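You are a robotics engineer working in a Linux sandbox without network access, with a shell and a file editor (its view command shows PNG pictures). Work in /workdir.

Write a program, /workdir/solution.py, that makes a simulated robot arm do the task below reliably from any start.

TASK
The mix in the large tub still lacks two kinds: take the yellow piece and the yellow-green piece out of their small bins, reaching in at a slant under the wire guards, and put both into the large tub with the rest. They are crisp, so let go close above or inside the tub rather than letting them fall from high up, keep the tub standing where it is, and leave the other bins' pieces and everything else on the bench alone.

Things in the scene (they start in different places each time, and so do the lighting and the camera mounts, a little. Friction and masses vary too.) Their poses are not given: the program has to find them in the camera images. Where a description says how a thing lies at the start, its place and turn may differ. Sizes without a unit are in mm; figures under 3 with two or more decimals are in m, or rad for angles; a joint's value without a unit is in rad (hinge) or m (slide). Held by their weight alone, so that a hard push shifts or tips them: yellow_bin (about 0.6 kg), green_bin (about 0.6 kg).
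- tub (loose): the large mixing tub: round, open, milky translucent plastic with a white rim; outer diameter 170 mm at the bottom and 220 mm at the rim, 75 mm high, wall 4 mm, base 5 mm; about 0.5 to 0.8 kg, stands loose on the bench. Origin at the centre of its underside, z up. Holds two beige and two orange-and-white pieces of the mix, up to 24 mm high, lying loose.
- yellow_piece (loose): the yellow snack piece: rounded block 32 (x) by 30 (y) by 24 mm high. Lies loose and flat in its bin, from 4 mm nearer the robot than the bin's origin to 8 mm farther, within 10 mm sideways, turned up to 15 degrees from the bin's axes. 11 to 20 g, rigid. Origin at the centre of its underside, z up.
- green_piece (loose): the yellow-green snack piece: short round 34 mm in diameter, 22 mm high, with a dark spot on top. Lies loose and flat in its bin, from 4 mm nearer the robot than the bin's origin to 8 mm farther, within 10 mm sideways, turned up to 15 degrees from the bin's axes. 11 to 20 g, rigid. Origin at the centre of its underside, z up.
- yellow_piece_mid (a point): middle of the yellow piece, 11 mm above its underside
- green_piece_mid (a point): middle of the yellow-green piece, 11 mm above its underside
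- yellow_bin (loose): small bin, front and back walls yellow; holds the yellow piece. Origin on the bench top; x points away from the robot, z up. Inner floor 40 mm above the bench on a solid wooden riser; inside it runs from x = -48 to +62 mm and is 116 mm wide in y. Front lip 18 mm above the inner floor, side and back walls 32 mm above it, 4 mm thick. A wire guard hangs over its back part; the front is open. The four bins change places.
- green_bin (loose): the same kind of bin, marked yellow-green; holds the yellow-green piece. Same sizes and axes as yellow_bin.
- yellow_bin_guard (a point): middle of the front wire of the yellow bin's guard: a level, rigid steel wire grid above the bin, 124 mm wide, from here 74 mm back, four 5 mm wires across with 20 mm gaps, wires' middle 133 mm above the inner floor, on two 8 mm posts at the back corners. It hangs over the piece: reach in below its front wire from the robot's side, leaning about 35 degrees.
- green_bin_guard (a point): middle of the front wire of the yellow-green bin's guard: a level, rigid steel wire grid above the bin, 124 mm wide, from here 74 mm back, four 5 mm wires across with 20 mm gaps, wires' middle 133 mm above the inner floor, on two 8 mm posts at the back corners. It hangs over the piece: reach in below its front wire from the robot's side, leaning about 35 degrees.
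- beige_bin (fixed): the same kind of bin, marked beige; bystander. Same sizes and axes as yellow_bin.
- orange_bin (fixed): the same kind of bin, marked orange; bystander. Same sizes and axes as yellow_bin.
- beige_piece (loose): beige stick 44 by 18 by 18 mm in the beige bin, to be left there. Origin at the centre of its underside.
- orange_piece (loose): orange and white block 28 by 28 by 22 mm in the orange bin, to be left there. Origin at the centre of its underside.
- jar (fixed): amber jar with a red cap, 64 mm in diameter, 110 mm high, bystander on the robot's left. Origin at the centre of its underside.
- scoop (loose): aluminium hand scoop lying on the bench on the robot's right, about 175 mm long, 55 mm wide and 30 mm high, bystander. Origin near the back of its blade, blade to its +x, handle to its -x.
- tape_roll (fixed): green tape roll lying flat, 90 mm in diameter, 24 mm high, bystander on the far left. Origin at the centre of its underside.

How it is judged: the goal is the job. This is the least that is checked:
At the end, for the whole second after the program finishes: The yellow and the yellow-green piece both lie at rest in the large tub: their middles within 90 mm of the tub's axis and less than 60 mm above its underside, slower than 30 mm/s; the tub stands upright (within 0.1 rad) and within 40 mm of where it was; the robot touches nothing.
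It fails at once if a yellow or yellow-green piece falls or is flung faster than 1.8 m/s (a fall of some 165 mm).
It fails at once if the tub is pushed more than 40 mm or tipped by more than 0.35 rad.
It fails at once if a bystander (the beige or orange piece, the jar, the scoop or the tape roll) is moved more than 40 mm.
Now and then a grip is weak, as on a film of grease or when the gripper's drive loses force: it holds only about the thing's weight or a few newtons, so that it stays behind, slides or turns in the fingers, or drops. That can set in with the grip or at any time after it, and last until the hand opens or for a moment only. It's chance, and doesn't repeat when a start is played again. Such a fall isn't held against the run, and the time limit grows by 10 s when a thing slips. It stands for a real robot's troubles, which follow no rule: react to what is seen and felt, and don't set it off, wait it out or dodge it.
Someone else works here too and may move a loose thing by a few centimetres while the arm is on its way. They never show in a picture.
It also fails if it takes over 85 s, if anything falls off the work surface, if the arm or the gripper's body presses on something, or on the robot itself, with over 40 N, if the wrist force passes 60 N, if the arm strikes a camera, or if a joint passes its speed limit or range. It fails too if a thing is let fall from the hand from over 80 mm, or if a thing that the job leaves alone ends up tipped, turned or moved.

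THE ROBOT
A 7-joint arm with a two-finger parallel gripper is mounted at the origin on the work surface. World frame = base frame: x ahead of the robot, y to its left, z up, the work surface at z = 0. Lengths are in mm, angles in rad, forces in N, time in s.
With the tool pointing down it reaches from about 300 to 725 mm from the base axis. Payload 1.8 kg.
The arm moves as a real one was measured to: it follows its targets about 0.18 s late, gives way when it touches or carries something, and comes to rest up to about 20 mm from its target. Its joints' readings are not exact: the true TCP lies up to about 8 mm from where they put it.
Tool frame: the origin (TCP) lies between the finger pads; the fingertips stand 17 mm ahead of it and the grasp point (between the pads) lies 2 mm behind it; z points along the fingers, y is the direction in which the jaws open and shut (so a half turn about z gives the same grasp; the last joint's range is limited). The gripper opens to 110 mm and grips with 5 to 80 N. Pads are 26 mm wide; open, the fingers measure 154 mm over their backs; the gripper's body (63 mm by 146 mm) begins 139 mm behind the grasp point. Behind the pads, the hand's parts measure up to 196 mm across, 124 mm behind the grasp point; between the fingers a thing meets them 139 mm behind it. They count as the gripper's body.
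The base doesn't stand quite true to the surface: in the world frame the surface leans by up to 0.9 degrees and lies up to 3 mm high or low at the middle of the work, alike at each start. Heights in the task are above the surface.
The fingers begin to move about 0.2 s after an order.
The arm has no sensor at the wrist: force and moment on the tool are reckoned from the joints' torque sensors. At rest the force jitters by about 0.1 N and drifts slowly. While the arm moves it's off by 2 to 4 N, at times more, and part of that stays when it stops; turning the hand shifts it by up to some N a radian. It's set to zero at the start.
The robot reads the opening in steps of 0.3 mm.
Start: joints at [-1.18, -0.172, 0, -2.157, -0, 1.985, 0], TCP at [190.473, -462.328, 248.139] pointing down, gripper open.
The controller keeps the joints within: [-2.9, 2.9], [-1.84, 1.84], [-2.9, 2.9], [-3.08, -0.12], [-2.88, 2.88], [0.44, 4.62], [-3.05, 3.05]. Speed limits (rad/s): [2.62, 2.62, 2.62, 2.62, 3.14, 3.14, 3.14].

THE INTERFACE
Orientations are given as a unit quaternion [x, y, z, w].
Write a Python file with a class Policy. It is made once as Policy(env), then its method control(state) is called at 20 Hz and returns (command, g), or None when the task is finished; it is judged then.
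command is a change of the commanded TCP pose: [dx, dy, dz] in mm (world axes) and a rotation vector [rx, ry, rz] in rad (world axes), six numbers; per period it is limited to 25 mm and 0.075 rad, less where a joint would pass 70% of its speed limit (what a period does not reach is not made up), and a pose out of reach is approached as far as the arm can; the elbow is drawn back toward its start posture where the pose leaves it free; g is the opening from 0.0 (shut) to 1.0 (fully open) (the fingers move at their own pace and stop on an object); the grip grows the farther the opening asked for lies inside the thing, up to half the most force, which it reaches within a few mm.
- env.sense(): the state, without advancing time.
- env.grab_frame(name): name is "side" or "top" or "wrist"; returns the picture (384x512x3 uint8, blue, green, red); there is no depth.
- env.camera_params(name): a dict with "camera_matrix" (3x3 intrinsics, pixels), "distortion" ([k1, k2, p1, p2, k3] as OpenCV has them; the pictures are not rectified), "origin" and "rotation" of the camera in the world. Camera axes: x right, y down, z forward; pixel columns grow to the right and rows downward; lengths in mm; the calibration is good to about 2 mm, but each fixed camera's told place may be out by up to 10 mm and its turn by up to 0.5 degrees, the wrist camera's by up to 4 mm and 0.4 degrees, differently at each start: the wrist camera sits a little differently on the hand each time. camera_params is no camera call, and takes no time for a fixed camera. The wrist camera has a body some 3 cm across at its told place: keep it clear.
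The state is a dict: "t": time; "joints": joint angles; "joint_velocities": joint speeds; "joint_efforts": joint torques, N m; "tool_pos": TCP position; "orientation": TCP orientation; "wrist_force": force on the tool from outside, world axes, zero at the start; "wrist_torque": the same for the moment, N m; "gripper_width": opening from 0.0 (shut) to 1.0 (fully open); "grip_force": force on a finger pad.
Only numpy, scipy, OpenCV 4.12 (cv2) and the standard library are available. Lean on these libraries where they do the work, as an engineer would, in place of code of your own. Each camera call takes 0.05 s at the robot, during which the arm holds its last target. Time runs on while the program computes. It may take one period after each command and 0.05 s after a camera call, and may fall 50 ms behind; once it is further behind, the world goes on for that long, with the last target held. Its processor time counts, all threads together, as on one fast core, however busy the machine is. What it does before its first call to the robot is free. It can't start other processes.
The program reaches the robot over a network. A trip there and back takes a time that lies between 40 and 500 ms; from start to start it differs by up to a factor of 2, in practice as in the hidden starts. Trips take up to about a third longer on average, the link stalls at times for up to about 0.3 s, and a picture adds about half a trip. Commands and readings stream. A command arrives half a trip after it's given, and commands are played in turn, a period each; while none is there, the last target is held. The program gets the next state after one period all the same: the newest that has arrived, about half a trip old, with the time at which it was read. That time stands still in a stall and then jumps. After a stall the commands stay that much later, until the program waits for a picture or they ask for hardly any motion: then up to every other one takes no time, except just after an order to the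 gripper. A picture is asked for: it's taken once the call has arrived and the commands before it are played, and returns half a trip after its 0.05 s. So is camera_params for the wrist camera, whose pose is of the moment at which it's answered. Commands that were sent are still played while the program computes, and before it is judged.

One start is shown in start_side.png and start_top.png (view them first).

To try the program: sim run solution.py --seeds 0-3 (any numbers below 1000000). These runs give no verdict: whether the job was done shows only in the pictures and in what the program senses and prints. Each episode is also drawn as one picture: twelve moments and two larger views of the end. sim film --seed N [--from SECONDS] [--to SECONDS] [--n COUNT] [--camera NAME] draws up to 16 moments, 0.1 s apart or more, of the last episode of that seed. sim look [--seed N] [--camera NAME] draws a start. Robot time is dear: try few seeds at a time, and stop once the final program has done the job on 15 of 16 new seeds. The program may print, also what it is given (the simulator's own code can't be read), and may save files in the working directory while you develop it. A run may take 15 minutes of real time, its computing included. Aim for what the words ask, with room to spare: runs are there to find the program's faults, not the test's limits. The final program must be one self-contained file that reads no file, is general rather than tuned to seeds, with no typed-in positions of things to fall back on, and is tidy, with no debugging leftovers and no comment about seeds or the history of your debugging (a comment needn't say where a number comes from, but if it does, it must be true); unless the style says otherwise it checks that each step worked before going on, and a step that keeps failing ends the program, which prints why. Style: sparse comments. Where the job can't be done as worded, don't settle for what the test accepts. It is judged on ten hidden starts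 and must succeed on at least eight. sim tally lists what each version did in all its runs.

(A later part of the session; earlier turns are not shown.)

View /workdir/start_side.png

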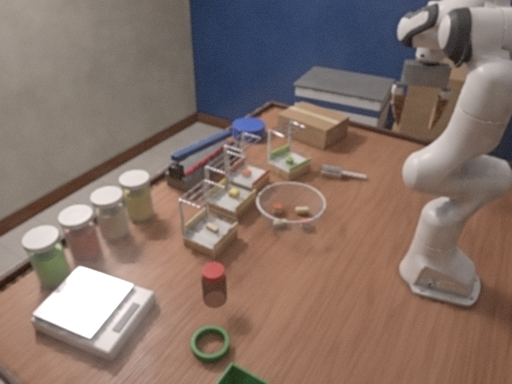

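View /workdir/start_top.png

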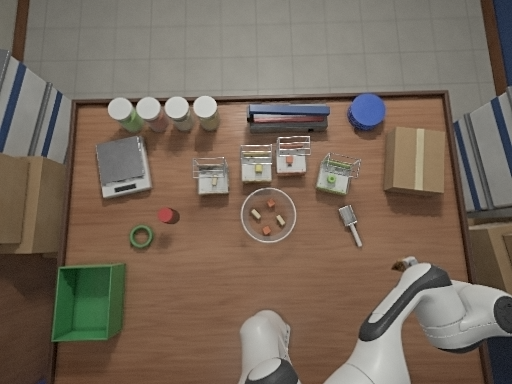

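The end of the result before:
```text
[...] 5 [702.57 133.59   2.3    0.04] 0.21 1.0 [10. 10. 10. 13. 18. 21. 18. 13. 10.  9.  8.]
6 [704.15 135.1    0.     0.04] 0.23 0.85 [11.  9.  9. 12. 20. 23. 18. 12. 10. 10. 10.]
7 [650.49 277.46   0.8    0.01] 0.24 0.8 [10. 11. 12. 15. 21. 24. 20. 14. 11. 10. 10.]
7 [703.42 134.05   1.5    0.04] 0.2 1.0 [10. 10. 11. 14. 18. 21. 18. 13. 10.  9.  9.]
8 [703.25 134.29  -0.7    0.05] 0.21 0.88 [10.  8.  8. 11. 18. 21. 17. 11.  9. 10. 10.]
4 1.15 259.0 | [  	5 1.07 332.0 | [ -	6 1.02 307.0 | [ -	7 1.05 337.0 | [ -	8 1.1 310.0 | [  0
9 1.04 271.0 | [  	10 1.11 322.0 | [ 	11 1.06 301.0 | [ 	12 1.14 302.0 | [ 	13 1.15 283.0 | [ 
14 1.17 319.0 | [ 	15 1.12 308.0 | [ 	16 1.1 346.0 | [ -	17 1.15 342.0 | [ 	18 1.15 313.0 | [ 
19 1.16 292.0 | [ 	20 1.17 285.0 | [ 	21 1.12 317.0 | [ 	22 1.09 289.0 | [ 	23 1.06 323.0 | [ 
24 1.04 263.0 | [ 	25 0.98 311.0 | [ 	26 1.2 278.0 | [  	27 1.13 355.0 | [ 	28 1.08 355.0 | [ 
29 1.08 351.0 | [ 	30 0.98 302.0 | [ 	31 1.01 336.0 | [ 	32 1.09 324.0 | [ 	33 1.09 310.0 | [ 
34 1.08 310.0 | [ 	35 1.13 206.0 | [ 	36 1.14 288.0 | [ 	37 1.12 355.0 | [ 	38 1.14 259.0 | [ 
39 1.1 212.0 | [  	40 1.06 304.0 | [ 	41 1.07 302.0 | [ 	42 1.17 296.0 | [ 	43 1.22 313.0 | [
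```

```bash
cd /workdir; python3 mkdbg.py; sim run dbg.py --seeds 18,28,12 2>&1
```

```text
seed 18: ran (36.63 s, 1.1 s of it while the program computed)
  peaks (forces smoothed over 0.04 s; joint_speed as a share of its limit): {'wrist_N': 2.51, 'joint_speed': 0.41}
  printed:
    3.0   move [ 564.57 -169.88  225.      0.02    0.61] err [-2.59 -6.27 -6.21 -0.02  0.01] dFmax 3.8 dF [ 0.84 -1.66 -0.02] w 109.9 gf 0.0 q4 -2.55
    3.3 fit bin [ 672.52 -182.49    2.2     0.04] d [ -0.68 -11.84   2.2    0.02] s 0.19 seen 1.00 cpu 0.12
    3.3 fit bin [710.06  21.17   0.71  -0.05] d [ 1.64  1.51 -1.49  0.01] s 0.16 seen 0.93 cpu 0.10
    3.3 match_piece yellow [ 676.95 -179.78   42.2     0.13] q 0.71 cpu 0.06
    3.3 plan_grasp (array([ 675.71, -180.01,   67.01,    0.04,    0.61]), np.float64(58.0)) clr (np.float32(0.0), np.float32(7.1549597)) cpu 0.02
    5.3   move [ 649.92 -181.07  103.87    0.04    0.61] err [ 0.9   0.92  1.04  0.   -0.  ] dFmax 2.5 dF [-0.52 -2.01 -1.07] w 57.9 gf 0.0 q4 -2.24
    5.5 fit bin [ 675.13 -181.52    0.02    0.04] d [ 2.62  0.97 -2.18  0.  ] s 0.19 seen 0.89 cpu 0.11
    5.5 match_piece yellow [ 679.06 -178.97   40.02    0.13] q 0.72 cpu 0.07
    5.5 plan_grasp (array([ 676.78, -179.06,   64.83,    0.04,    0.61]), np.float64(58.0)) clr (np.float32(0.0), np.float32(7.117463)) cpu 0.02
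    7.1   move [ 676.78 -179.06   66.83    0.04    0.61] err [-1.31  0.66  2.03  0.    0.  ] dFmax 2.5 dF [0.28 1.87 1.48] w 57.9 gf 0.0 q4 -2.14
    7.8   move [ 676.78 -179.06   64.83    0.04    0.61] err [-0.74  0.58  0.82 -0.    0.  ] dFmax 0.5 dF [ 0.03 -0.14  0.16] w 57.9 gf 0.0 q4 -2.14
    8.3 plan_release [ 427.01 -111.31   46.6    -0.7     0.3 ] cpu 0.06
    8.3 plan_carry z 140.0 cpu 0.02
    11.5   move [ 427.01 -111.31  140.     -0.7     0.3 ] err [ 4.55  3.49 -1.92  0.04 -0.02] dFmax 3.3 dF [-0.08  0.68 -0.64] w 27.5 gf 39.9 q4 -2.79
    11.7 fit tub [440.17 -89.41   6.66   0.  ] d [-1.    4.33  4.46  0.  ] s 0.21 seen 0.56 cpu 0.05
    11.7 plan_release [ 426.03 -106.96   51.06   -0.69    0.3 ] cpu 0.06
    12.9   move [ 426.03 -106.96   73.06   -0.69    0.3 ] err [ 0.51  2.3  -0.68  0.    0.01] dFmax 2.3 dF [-0.55 -0.04 -0.59] w 27.5 gf 39.9 q4 -2.87
    14.0   move [ 426.03 -106.96   53.06   -0.69    0.3 ] err [-0.11 -0.89  4.02  0.    0.01] dFmax 1.7 dF [-0.87 -0.32  0.45] w 27.5 gf 39.9 q4 -2.86
    14.7   move [ 426.03 -106.96   51.06   -0.69    0.3 ] err [ 0.11 -2.54  1.2  -0.    0.  ] dFmax 1.1 dF [ 0.6  -0.42 -0.1 ] w 27.5 gf 39.9 q4 -2.85
    16.1   move [ 426.03 -106.96   90.     -0.69    0.3 ] err [ 1.72 -5.33 -1.99 -0.02  0.  ] dFmax 2.0 dF [0.47 1.57 0.33] w 39.5 gf 0.0 q4 -2.82
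    17.4   move [408.62 -95.62 170.    -0.72   0.3 ] err [-0.43 -4.25  3.52 -0.    0.01] dFmax 3.6 dF [ 1.25 -0.05  0.15] w 109.9 gf 0.0 q4 -2.81
    17.6 fit tub [440.45 -89.39   8.13   0.  ] d [0.28 0.02 1.47 0.  ] s 0.19 seen 0.58 cpu 0.04
    17.6 match_piece yellow [ 421.49 -108.05   13.13    2.62] q 0.70 cpu 0.06
    19.6   move [600.77  35.45 225.    -0.05   0.61] err [ 6.98  2.59 -3.69  0.01  0.  ] dFmax 3.2 dF [ 0.2  -1.84 -0.31] w 109.9 gf 0.0 q4 -2.56
    19.7 fit bin [711.31  26.54   2.11  -0.06] d [ 1.25  5.37  1.4  -0.01] s 0.16 seen 1.00 cpu 0.14
    19.7 match_piece green [714.35  34.76  42.11   0.  ] q 0.80 cpu 0.01
    19.7 plan_grasp (array([713.73,  34.72,  66.44,  -0.06,   0.4 ]), np.float64(50.0)) clr (np.float32(0.052394506), np.float32(5.5800457)) cpu 0.86
    22.1   move [696.18  35.76 107.87  -0.06   0.4 ] err [ 2.38  2.25 -1.16 -0.01  0.  ] dFmax 2.1 dF [ 0.05  0.83 -0.56] w 49.9 gf 0.0 q4 -2.11
    22.3 fit bin [712.63  25.25   0.62  -0.04] d [ 1.32 -1.28 -1.49  0.02] s 0.21 seen 0.82 cpu 0.14
    22.3 match_piece green [713.76  33.53  40.62   0.  ] q 0.54 cpu 0.00
    22.3 plan_grasp (array([712.27,  33.54,  64.96,  -0.04,   0.4 ]), np.float64(50.0)) clr (np.float32(0.026175532), np.float32(5.3806386)) cpu 0.99
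    24.1   move [712.27  33.54  66.96  -0.04   0.4 ] err [-2.21  0.04  1.45 -0.01 -0.  ] dFmax 1.6 dF [-0.78 -0.01 -0.43] w 49.9 gf 0.0 q4 -2.07
    24.8   move [712.27  33.54  64.96  -0.04   0.4 ] err [-1.28 -0.64  0.56  0.   -0.  ] dFmax 0.7 dF [ 0.2  -0.66  0.23] w 49.9 gf 0.0 q4 -2.07
    25.3 plan_release [455.46 -73.38  48.95  -0.01   0.3 ] cpu 0.05
    25.3 plan_carry z 225.0 cpu 0.06
    28.4   move [455.46 -73.38 225.    -0.01   0.3 ] err [ 1.03 -5.58 -2.82  0.01 -0.03] dFmax 2.5 dF [0.34 0.34 0.19] w 30.1 gf 40.0 q4 -2.63
    28.6 fit tub [439.82 -92.62   9.6    0.  ] d [-0.63 -3.23  1.47  0.  ] s 0.16 seen 0.47 cpu 0.06
    28.6 plan_release [454.82 -76.6   50.41  -0.02   0.3 ] cpu 0.04
    30.3   move [454.82 -76.6   72.41  -0.02   0.3 ] err [ 1.28  0.02 -0.75  0.    0.01] dFmax 2.2 dF [-0.   -0.43  0.79] w 30.1 gf 40.0 q4 -2.83
    31.3   move [454.82 -76.6   52.41  -0.02   0.3 ] err [-0.94  0.83  2.7  -0.    0.01] dFmax 1.6 dF [-0.6  -1.31  0.18] w 30.1 gf 40.0 q4 -2.83
    32.0   move [454.82 -76.6   50.41  -0.02   0.3 ] err [-0.78 -0.53  2.06 -0.    0.  ] dFmax 0.9 dF [-0.89  0.44  0.05] w 30.1 gf 40.0 q4 -2.83
    33.5   move [454.82 -76.6   90.    -0.02   0.3 ] err [ 4.93  2.81 -0.94  0.02 -0.01] dFmax 1.8 dF [ 0.32  0.79 -0.87] w 42.1 gf 0.0 q4 -2.79
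    34.9   move [435.17 -73.93 170.     0.01   0.29] err [-0.1   3.02  2.46  0.   -0.  ] dFmax 3.2 dF [-0.05 -1.04  1.45] w 109.9 gf 0.0 q4 -2.78
    35.1 fit tub [439.06 -91.71   8.14   0.  ] d [-0.76  0.91 -1.45  0.  ] s 0.18 seen 0.46 cpu 0.04
    35.1 match_piece green [451.67 -79.2   13.14   0.  ] q 0.82 cpu 0.01
    Both pieces lie in the tub.
    saved d/r_1799222248018.pkl q4min -2.8684368049439515
seed 28: ran (38.43 s, 0.65 s of it while the program computed)
  peaks (forces smoothed over 0.04 s; joint_speed as a share of its limit): {'wrist_N': 2.6, 'joint_speed': 0.43}
  printed:
    3.1   move [ 525.19 -138.68  225.     -0.04    0.61] err [-4.82 -5.28 -8.99 -0.02  0.  ] dFmax 3.7 dF [-1.13  0.39  0.88] w 109.9 gf 0.0 q4 -2.74
    3.3 fit bin [ 644.82 -160.11    5.2     0.  ] d [ 10.32 -13.36   5.2    0.04] s 0.18 seen 1.00 cpu 0.12
    3.3 fit bin [710.3    5.94   6.58  -0.13] d [-2.87 -3.11  1.38 -0.01] s 0.15 seen 0.92 cpu 0.12
    3.3 match_piece green [ 651.35 -158.02   45.2     0.  ] q 0.75 cpu 0.01
    3.3 plan_grasp (array([ 651.78, -158.53,   70.01,    0.  ,    0.61]), np.float64(58.0)) clr (np.float32(0.0), np.float32(7.935253)) cpu 0.02
    5.5   move [ 625.97 -158.57  106.87    0.      0.61] err [ 3.26 -0.01  4.1   0.01  0.  ] dFmax 3.1 dF [-0.83  0.96  0.69] w 57.9 gf 0.0 q4 -2.33
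    5.8 fit bin [ 647.45 -160.64   -0.67    0.01] d [ 2.64 -0.54 -5.87  0.01] s 0.19 seen 0.78 cpu 0.11
    5.8 fit bin [711.17   6.82   5.8   -0.13] d [ 0.87  0.88 -0.78  0.  ] s 0.18 seen 0.50 cpu 0.16
    5.8 match_piece green [ 652.55 -157.42   39.33    0.  ] q 0.80 cpu 0.01
    5.8 plan_grasp (array([ 650.04, -157.4 ,   64.14,    0.01,    0.61]), np.float64(58.0)) clr (np.float32(0.0), np.float32(6.323721)) cpu 0.02
    7.4   move [ 650.04 -157.4    66.14    0.01    0.61] err [-1.44  1.07  2.23  0.01  0.  ] dFmax 1.6 dF [0.46 0.27 1.07] w 57.9 gf 0.0 q4 -2.21
    8.1   move [ 650.04 -157.4    64.14    0.01    0.61] err [-0.19  0.26  1.43  0.    0.  ] dFmax 0.8 dF [-0.18  0.65  0.02] w 57.9 gf 0.0 q4 -2.20
    8.7 plan_release [448.65 -50.24  49.53  -0.71   0.3 ] cpu 0.05
    8.7 plan_carry z 140.0 cpu 0.01
    11.9   move [448.65 -50.24 140.    -0.71   0.3 ] err [ 4.55  3.64 -1.22  0.02 -0.01] dFmax 3.4 dF [ 0.83 -0.38 -1.73] w 30.4 gf 40.0 q4 -2.73
    12.2 fit tub [453.82 -54.96   5.2    0.  ] d [-0.75  1.5   0.    0.  ] s 0.25 seen 0.56 cpu 0.05
    12.2 plan_release [447.9  -48.73  49.53  -0.7    0.3 ] cpu 0.05
    13.4   move [447.9  -48.73  71.53  -0.7    0.3 ] err [-0.04  3.35 -2.81  0.    0.  ] dFmax 3.0 dF [-0.16 -1.81  1.62] w 30.4 gf 40.0 q4 -2.80
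    14.6   move [447.9  -48.73  51.53  -0.7    0.3 ] err [ 0.34 -3.28  4.82 -0.    0.01] dFmax 2.0 dF [ 0.09  1.59 -0.55] w 30.4 gf 40.0 q4 -2.79
    15.4   move [447.9  -48.73  49.53  -0.7    0.3 ] err [ 0.69  0.81  0.54 -0.   -0.  ] dFmax 1.1 dF [ 0.54 -0.35  0.77] w 30.4 gf 40.0 q4 -2.78
    16.9   move [447.9  -48.73  90.    -0.7    0.3 ] err [ 2.88 -7.41 -1.   -0.02  0.01] dFmax 2.3 dF [ 0.62 -1.34 -1.97] w 42.4 gf 0.0 q4 -2.76
    18.3   move [431.38 -38.85 170.    -0.73   0.31] err [-0.63 -4.44  2.95 -0.    0.01] dFmax 3.6 dF [0.23 1.24 2.18] w 109.9 gf 0.0 q4 -2.75
    18.5 fit tub [454.57 -55.71   5.2    0.  ] d [ 0.75 -0.75  0.    0.  ] s 0.23 seen 0.56 cpu 0.03
    18.5 match_piece green [447.22 -46.42  10.2    0.  ] q 0.81 cpu 0.00
    20.4   move [425.36 157.31 225.    -0.02   0.5 ] err [ 7.38  3.69  0.51 -0.    0.  ] dFmax 3.2 dF [-0.93 -0.47 -1.85] w 109.9 gf 0.0 q4 -2.84
    20.6 fit bin [535.91 155.64   5.1   -0.02] d [ 3.44  5.99 -0.1   0.  ] s 0.22 seen 1.00 cpu 0.15
    20.6 match_piece yellow [540.3  160.95  45.1    0.13] q 0.70 cpu 0.06
    20.6 plan_grasp (array([539.99, 160.54,  69.91,   0.08,   0.61]), np.float64(58.0)) clr (np.float32(0.0), np.float32(6.4067564)) cpu 0.03
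    23.1   move [514.26 158.47 106.77   0.08   0.61] err [-2.36  0.98 -2.26  0.01 -0.01] dFmax 4.3 dF [-0.46 -0.42  1.9 ] w 57.9 gf 0.0 q4 -2.81
    23.4 fit bin [534.37 158.64   0.7   -0.02] d [-1.53  3.   -4.4   0.  ] s 0.24 seen 0.82 cpu 0.16
    23.4 match_piece yellow [537.88 163.5   40.7    0.13] q 0.71 cpu 0.07
    23.4 plan_grasp (array([535.83, 163.29,  65.51,   0.08,   0.61]), np.float64(58.0)) clr (np.float32(0.0), np.float32(6.6418943)) cpu 0.02
    24.9   move [535.83 163.29  67.51   0.08   0.61] err [-1.13 -0.46  2.27  0.02 -0.  ] dFmax 2.2 dF [-1.38  0.07  0.53] w 57.9 gf 0.0 q4 -2.74
    25.7   move [535.83 163.29  65.51   0.08   0.61] err [-0.29 -0.24  0.02  0.   -0.  ] dFmax 0.9 dF [-0.11 -0.52 -0.59] w 57.9 gf 0.0 q4 -2.73
    26.2 plan_release [479.58 -87.06  47.16   0.57   0.3 ] cpu 0.05
    26.2 plan_carry z 140.0 cpu 0.01
    30.4   move [479.58 -87.06 140.     0.57   0.3 ] err [ -0.18 -12.01 -10.    -0.02  -0.02] dFmax 5.1 dF [ 1.97  1.44 -1.06] w 27.5 gf 40.0 q4 -2.63
    30.6 fit tub [451.83 -52.98   3.63   0.  ] d [-2.74  2.73 -1.57  0.  ] s 0.26 seen 0.55 cpu 0.06
    30.6 plan_release [476.84 -84.32  45.59   0.57   0.3 ] cpu 0.05
    32.0   move [476.84 -84.32  67.59   0.57   0.3 ] err [ 6.16 -5.86  0.85  0.   -0.  ] dFmax 1.9 dF [ 0.34 -0.19  1.69] w 27.5 gf 40.0 q4 -2.63
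    33.0   move [476.84 -84.32  47.59   0.57   0.3 ] err [ 1.4  -0.23  3.03 -0.    0.  ] dFmax 2.3 dF [-0.29  0.65 -1.48] w 27.5 gf 40.0 q4 -2.63
    33.8   move [476.84 -84.32  45.59   0.57   0.3 ] err [1.24 0.15 1.57 0.   0.  ] dFmax 0.4 dF [-0.22 -0.37  0.04] w 27.5 gf 40.0 q4 -2.63
    35.3   move [476.84 -84.32  90.     0.57   0.3 ] err [3.12 8.27 2.28 0.03 0.03] dFmax 2.5 dF [-2.21  0.2  -0.11] w 39.5 gf 0.0 q4 -2.63
    36.6   move [458.25 -90.85 170.     0.6    0.33] err [-0.4   3.67  2.31  0.    0.01] dFmax 3.5 dF [ 1.94 -1.42  1.45] w 109.9 gf 0.0 q4 -2.62
    36.9 fit tub [451.09 -53.67   2.84   0.  ] d [-0.73 -0.7  -0.79  0.  ] s 0.23 seen 0.56 cpu 0.05
    36.9 match_piece yellow [472.05 -89.41   7.84   0.52] q 0.75 cpu 0.05
    Both pieces lie in the tub.
    saved d/r_1799222241089.pkl q4min -2.889788021055354
seed 12: ran (41.54 s, 0.9 s of it while the program computed)
  peaks (forces smoothed over 0.04 s; joint_speed as a share of its limit): {'wrist_N': 2.66, 'joint_speed': 0.42}
  printed:
    3.1   move [ 584.79 -146.7   225.     -0.1     0.61] err [-2.14 -6.32 -6.12 -0.02  0.01] dFmax 4.9 dF [ 0.12 -0.25 -0.5 ] w 109.9 gf 0.0 q4 -2.56
    3.5 fit bin [ 693.7  -168.33    5.2    -0.07] d [ 7.55 -8.78  5.2   0.03] s 0.17 seen 1.00 cpu 0.17
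    3.5 fit bin [ 635.98 -307.62    8.25   -0.3 ] d [-2.92  0.5   3.05  0.03] s 0.18 seen 0.60 cpu 0.13
    3.5 fit bin [603.56   4.82   4.31  -0.28] d [-1.64  1.85 -0.89  0.02] s 0.16 seen 0.44 cpu 0.17
    3.5 match_piece green [ 701.6  -165.19   45.2     0.  ] q 0.79 cpu 0.01
    3.5 plan_grasp (array([ 701.85, -165.57,   70.01,   -0.07,    0.61]), np.float64(50.0)) clr (np.float32(0.009031621), np.float32(8.9429245)) cpu 0.29
    5.7   move [ 676.1  -163.77  106.87   -0.07    0.61] err [ 1.    0.71  1.36 -0.   -0.  ] dFmax 2.2 dF [-0.59  0.19 -0.09] w 49.9 gf 0.0 q4 -2.24
    6.0 fit bin [ 697.07 -168.61    2.95   -0.07] d [ 3.37 -0.28 -2.25 -0.  ] s 0.16 seen 0.79 cpu 0.16
    6.0 match_piece green [ 703.03 -165.82   42.95    0.  ] q 0.80 cpu 0.01
    6.0 plan_grasp (array([ 701.7 , -165.97,   67.76,   -0.07,    0.61]), np.float64(58.0)) clr (np.float32(0.08172766), np.float32(6.5372543)) cpu 0.22
    8.0   move [ 701.7  -165.97   69.76   -0.07    0.61] err [ 0.93 -1.63  2.65  0.03  0.  ] dFmax 2.5 dF [-0.35 -0.82  1.11] w 57.9 gf 0.0 q4 -2.17
    8.8   move [ 701.7  -165.97   67.76   -0.07    0.61] err [ 3.15 -0.73 -1.61 -0.    0.  ] dFmax 1.0 dF [ 0.28  0.61 -0.19] w 57.9 gf 0.0 q4 -2.17
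    9.4 plan_release [396.   139.14  45.91   1.23   0.3 ] cpu 0.05
    9.4 plan_carry z 225.00000000000003 cpu 0.06
    13.7   move [396.   139.14 225.     1.23   0.3 ] err [-2.76 10.51 -3.27 -0.02 -0.01] dFmax 3.3 dF [-0.23  1.23 -1.04] w 30.1 gf 40.0 q4 -2.61
    14.1 fit tub [423.48 132.65  11.8    0.  ] d [-6.82 -1.73  6.6   0.  ] s 0.20 seen 0.49 cpu 0.05
    14.1 plan_release [389.17 137.41  52.51   1.23   0.3 ] cpu 0.05
    15.9   move [389.17 137.41  74.51   1.23   0.3 ] err [ 4.38 -7.38 -4.07 -0.01 -0.02] dFmax 2.3 dF [-0.28 -0.17 -0.27] w 30.1 gf 40.0 q4 -2.81
    16.9   move [389.17 137.41  54.51   1.23   0.3 ] err [1.14 1.37 2.7  0.   0.01] dFmax 1.8 dF [ 1.04 -0.41  0.8 ] w 30.1 gf 40.0 q4 -2.82
    17.6   move [389.17 137.41  52.51   1.23   0.3 ] err [1.23 0.77 1.81 0.   0.  ] dFmax 0.7 dF [-0.1  -0.25 -0.42] w 30.1 gf 40.0 q4 -2.82
    19.2   move [389.17 137.41  90.     1.23   0.3 ] err [-3.13 10.74  0.2   0.03  0.03] dFmax 2.8 dF [ 0.95  0.01 -0.04] w 42.1 gf 0.0 q4 -2.81
    20.3   move [377.77 122.35 170.     1.26   0.33] err [4.05 2.28 6.99 0.   0.01] dFmax 3.0 dF [-0.41  0.73 -0.5 ] w 109.9 gf 0.0 q4 -2.76
    20.6 fit tub [423.99 133.81   7.47   0.  ] d [ 0.51  1.16 -4.33  0.  ] s 0.21 seen 0.55 cpu 0.04
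    20.6 match_piece green [385.97 124.6   12.47   0.  ] q 0.73 cpu 0.01
    23.3   move [501.53  34.1  225.    -0.3    0.61] err [ 2.82 -5.44 -5.03 -0.   -0.02] dFmax 4.1 dF [-2.99 -2.3  -0.25] w 109.9 gf 0.0 q4 -2.78
    23.6 fit bin [603.84   4.41   6.68  -0.29] d [-1.37  1.43  1.48  0.01] s 0.18 seen 0.98 cpu 0.14
    23.6 fit bin [675.15 174.12   5.2   -0.03] d [-3.75  3.4   0.   -0.01] s 0.25 seen 0.75 cpu 0.12
    23.6 fit bin [ 690.   -162.93   13.46   -0.07] d [-7.07  5.68 10.51  0.  ] s 0.14 seen 0.50 cpu 0.10
    23.6 match_piece yellow [602.61  -1.5   46.68   3.01] q 0.72 cpu 0.05
    23.6 plan_grasp (array([603.08,  -1.92,  71.49,  -0.39,   0.61]), np.float64(58.0)) clr (np.float32(0.0), np.float32(5.0317907)) cpu 0.04
    25.9   move [579.23   7.95 108.35  -0.39   0.61] err [ 1.44  3.17  1.11  0.01 -0.  ] dFmax 2.8 dF [-0.34  1.2  -0.15] w 57.9 gf 0.0 q4 -2.64
    26.2 fit bin [604.35   8.25   0.84  -0.28] d [ 0.51  3.84 -5.83  0.01] s 0.21 seen 0.88 cpu 0.14
    26.2 match_piece yellow [602.37   2.46  40.84   3.01] q 0.73 cpu 0.07
    26.2 plan_grasp (array([600.46,   3.15,  65.65,  -0.38,   0.61]), np.float64(58.0)) clr (np.float32(0.0), np.float32(5.335087)) cpu 0.04
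    27.9   move [600.46   3.15  67.65  -0.38   0.61] err [-2.93  0.16  1.61  0.01 -0.01] dFmax 1.8 dF [1.01 0.02 0.19] w 57.9 gf 0.0 q4 -2.58
    28.6   move [600.46   3.15  65.65  -0.38   0.61] err [-0.53 -0.21  0.18 -0.   -0.  ] dFmax 0.7 dF [ 0.19 -0.08  0.64] w 57.9 gf 0.0 q4 -2.58
    29.2 plan_release [433.02 131.56  50.98   1.04   0.3 ] cpu 0.06
    29.2 plan_carry z 140.0 cpu 0.01
    33.1   move [433.02 131.56 140.     1.04   0.3 ] err [  2.05 -12.84  -5.83  -0.04  -0.01] dFmax 3.2 dF [ 0.82 -1.3  -1.13] w 27.3 gf 40.1 q4 -2.74
    33.5 fit tub [425.04 137.57   8.93   0.  ] d [1.05 3.76 1.46 0.  ] s 0.24 seen 0.59 cpu 0.05
    33.5 plan_release [434.06 135.34  52.44   1.05   0.3 ] cpu 0.04
    34.7   move [434.06 135.34  74.44   1.05   0.3 ] err [ 2.29 -5.24 -2.2  -0.   -0.01] dFmax 2.3 dF [0.82 0.21 0.37] w 27.3 gf 40.1 q4 -2.74
    35.9   move [434.06 135.34  54.44   1.05   0.3 ] err [-0.21  3.11  4.01  0.    0.01] dFmax 1.0 dF [0.14 0.3  0.44] w 27.3 gf 40.1 q4 -2.73
    36.7   move [434.06 135.34  52.44   1.05   0.3 ] err [-0.2  -0.3   1.02 -0.    0.  ] dFmax 1.0 dF [0.19 0.4  0.5 ] w 27.3 gf 40.1 q4 -2.73
    38.2   move [434.06 135.34  90.     1.05   0.3 ] err [2.73 9.19 0.79 0.03 0.02] dFmax 2.5 dF [-0.85  0.03 -2.01] w 39.2 gf 0.0 q4 -2.70
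    39.6   move [424.17 121.26 170.     1.07   0.32] err [-1.    3.53  3.87  0.    0.01] dFmax 4.0 dF [0.82 0.69 2.66] w 109.9 gf 0.0 q4 -2.69
    39.9 fit tub [424.74 134.57   8.15   0.  ] d [-0.3  -3.   -0.78  0.  ] s 0.22 seen 0.48 cpu 0.05
    39.9 match_piece yellow [429.4  121.39  13.15   0.92] q 0.75 cpu 0.06
    Both pieces lie in the tub.
    saved d/r_1799222257919.pkl q4min -2.828772664953117
seed 12 drawn, picture: /workdir/pics/film_7_12.png
seed 18 drawn, picture: /workdir/pics/film_7_18.png
seed 28 drawn, picture: /workdir/pics/film_7_28.png
3 run
```

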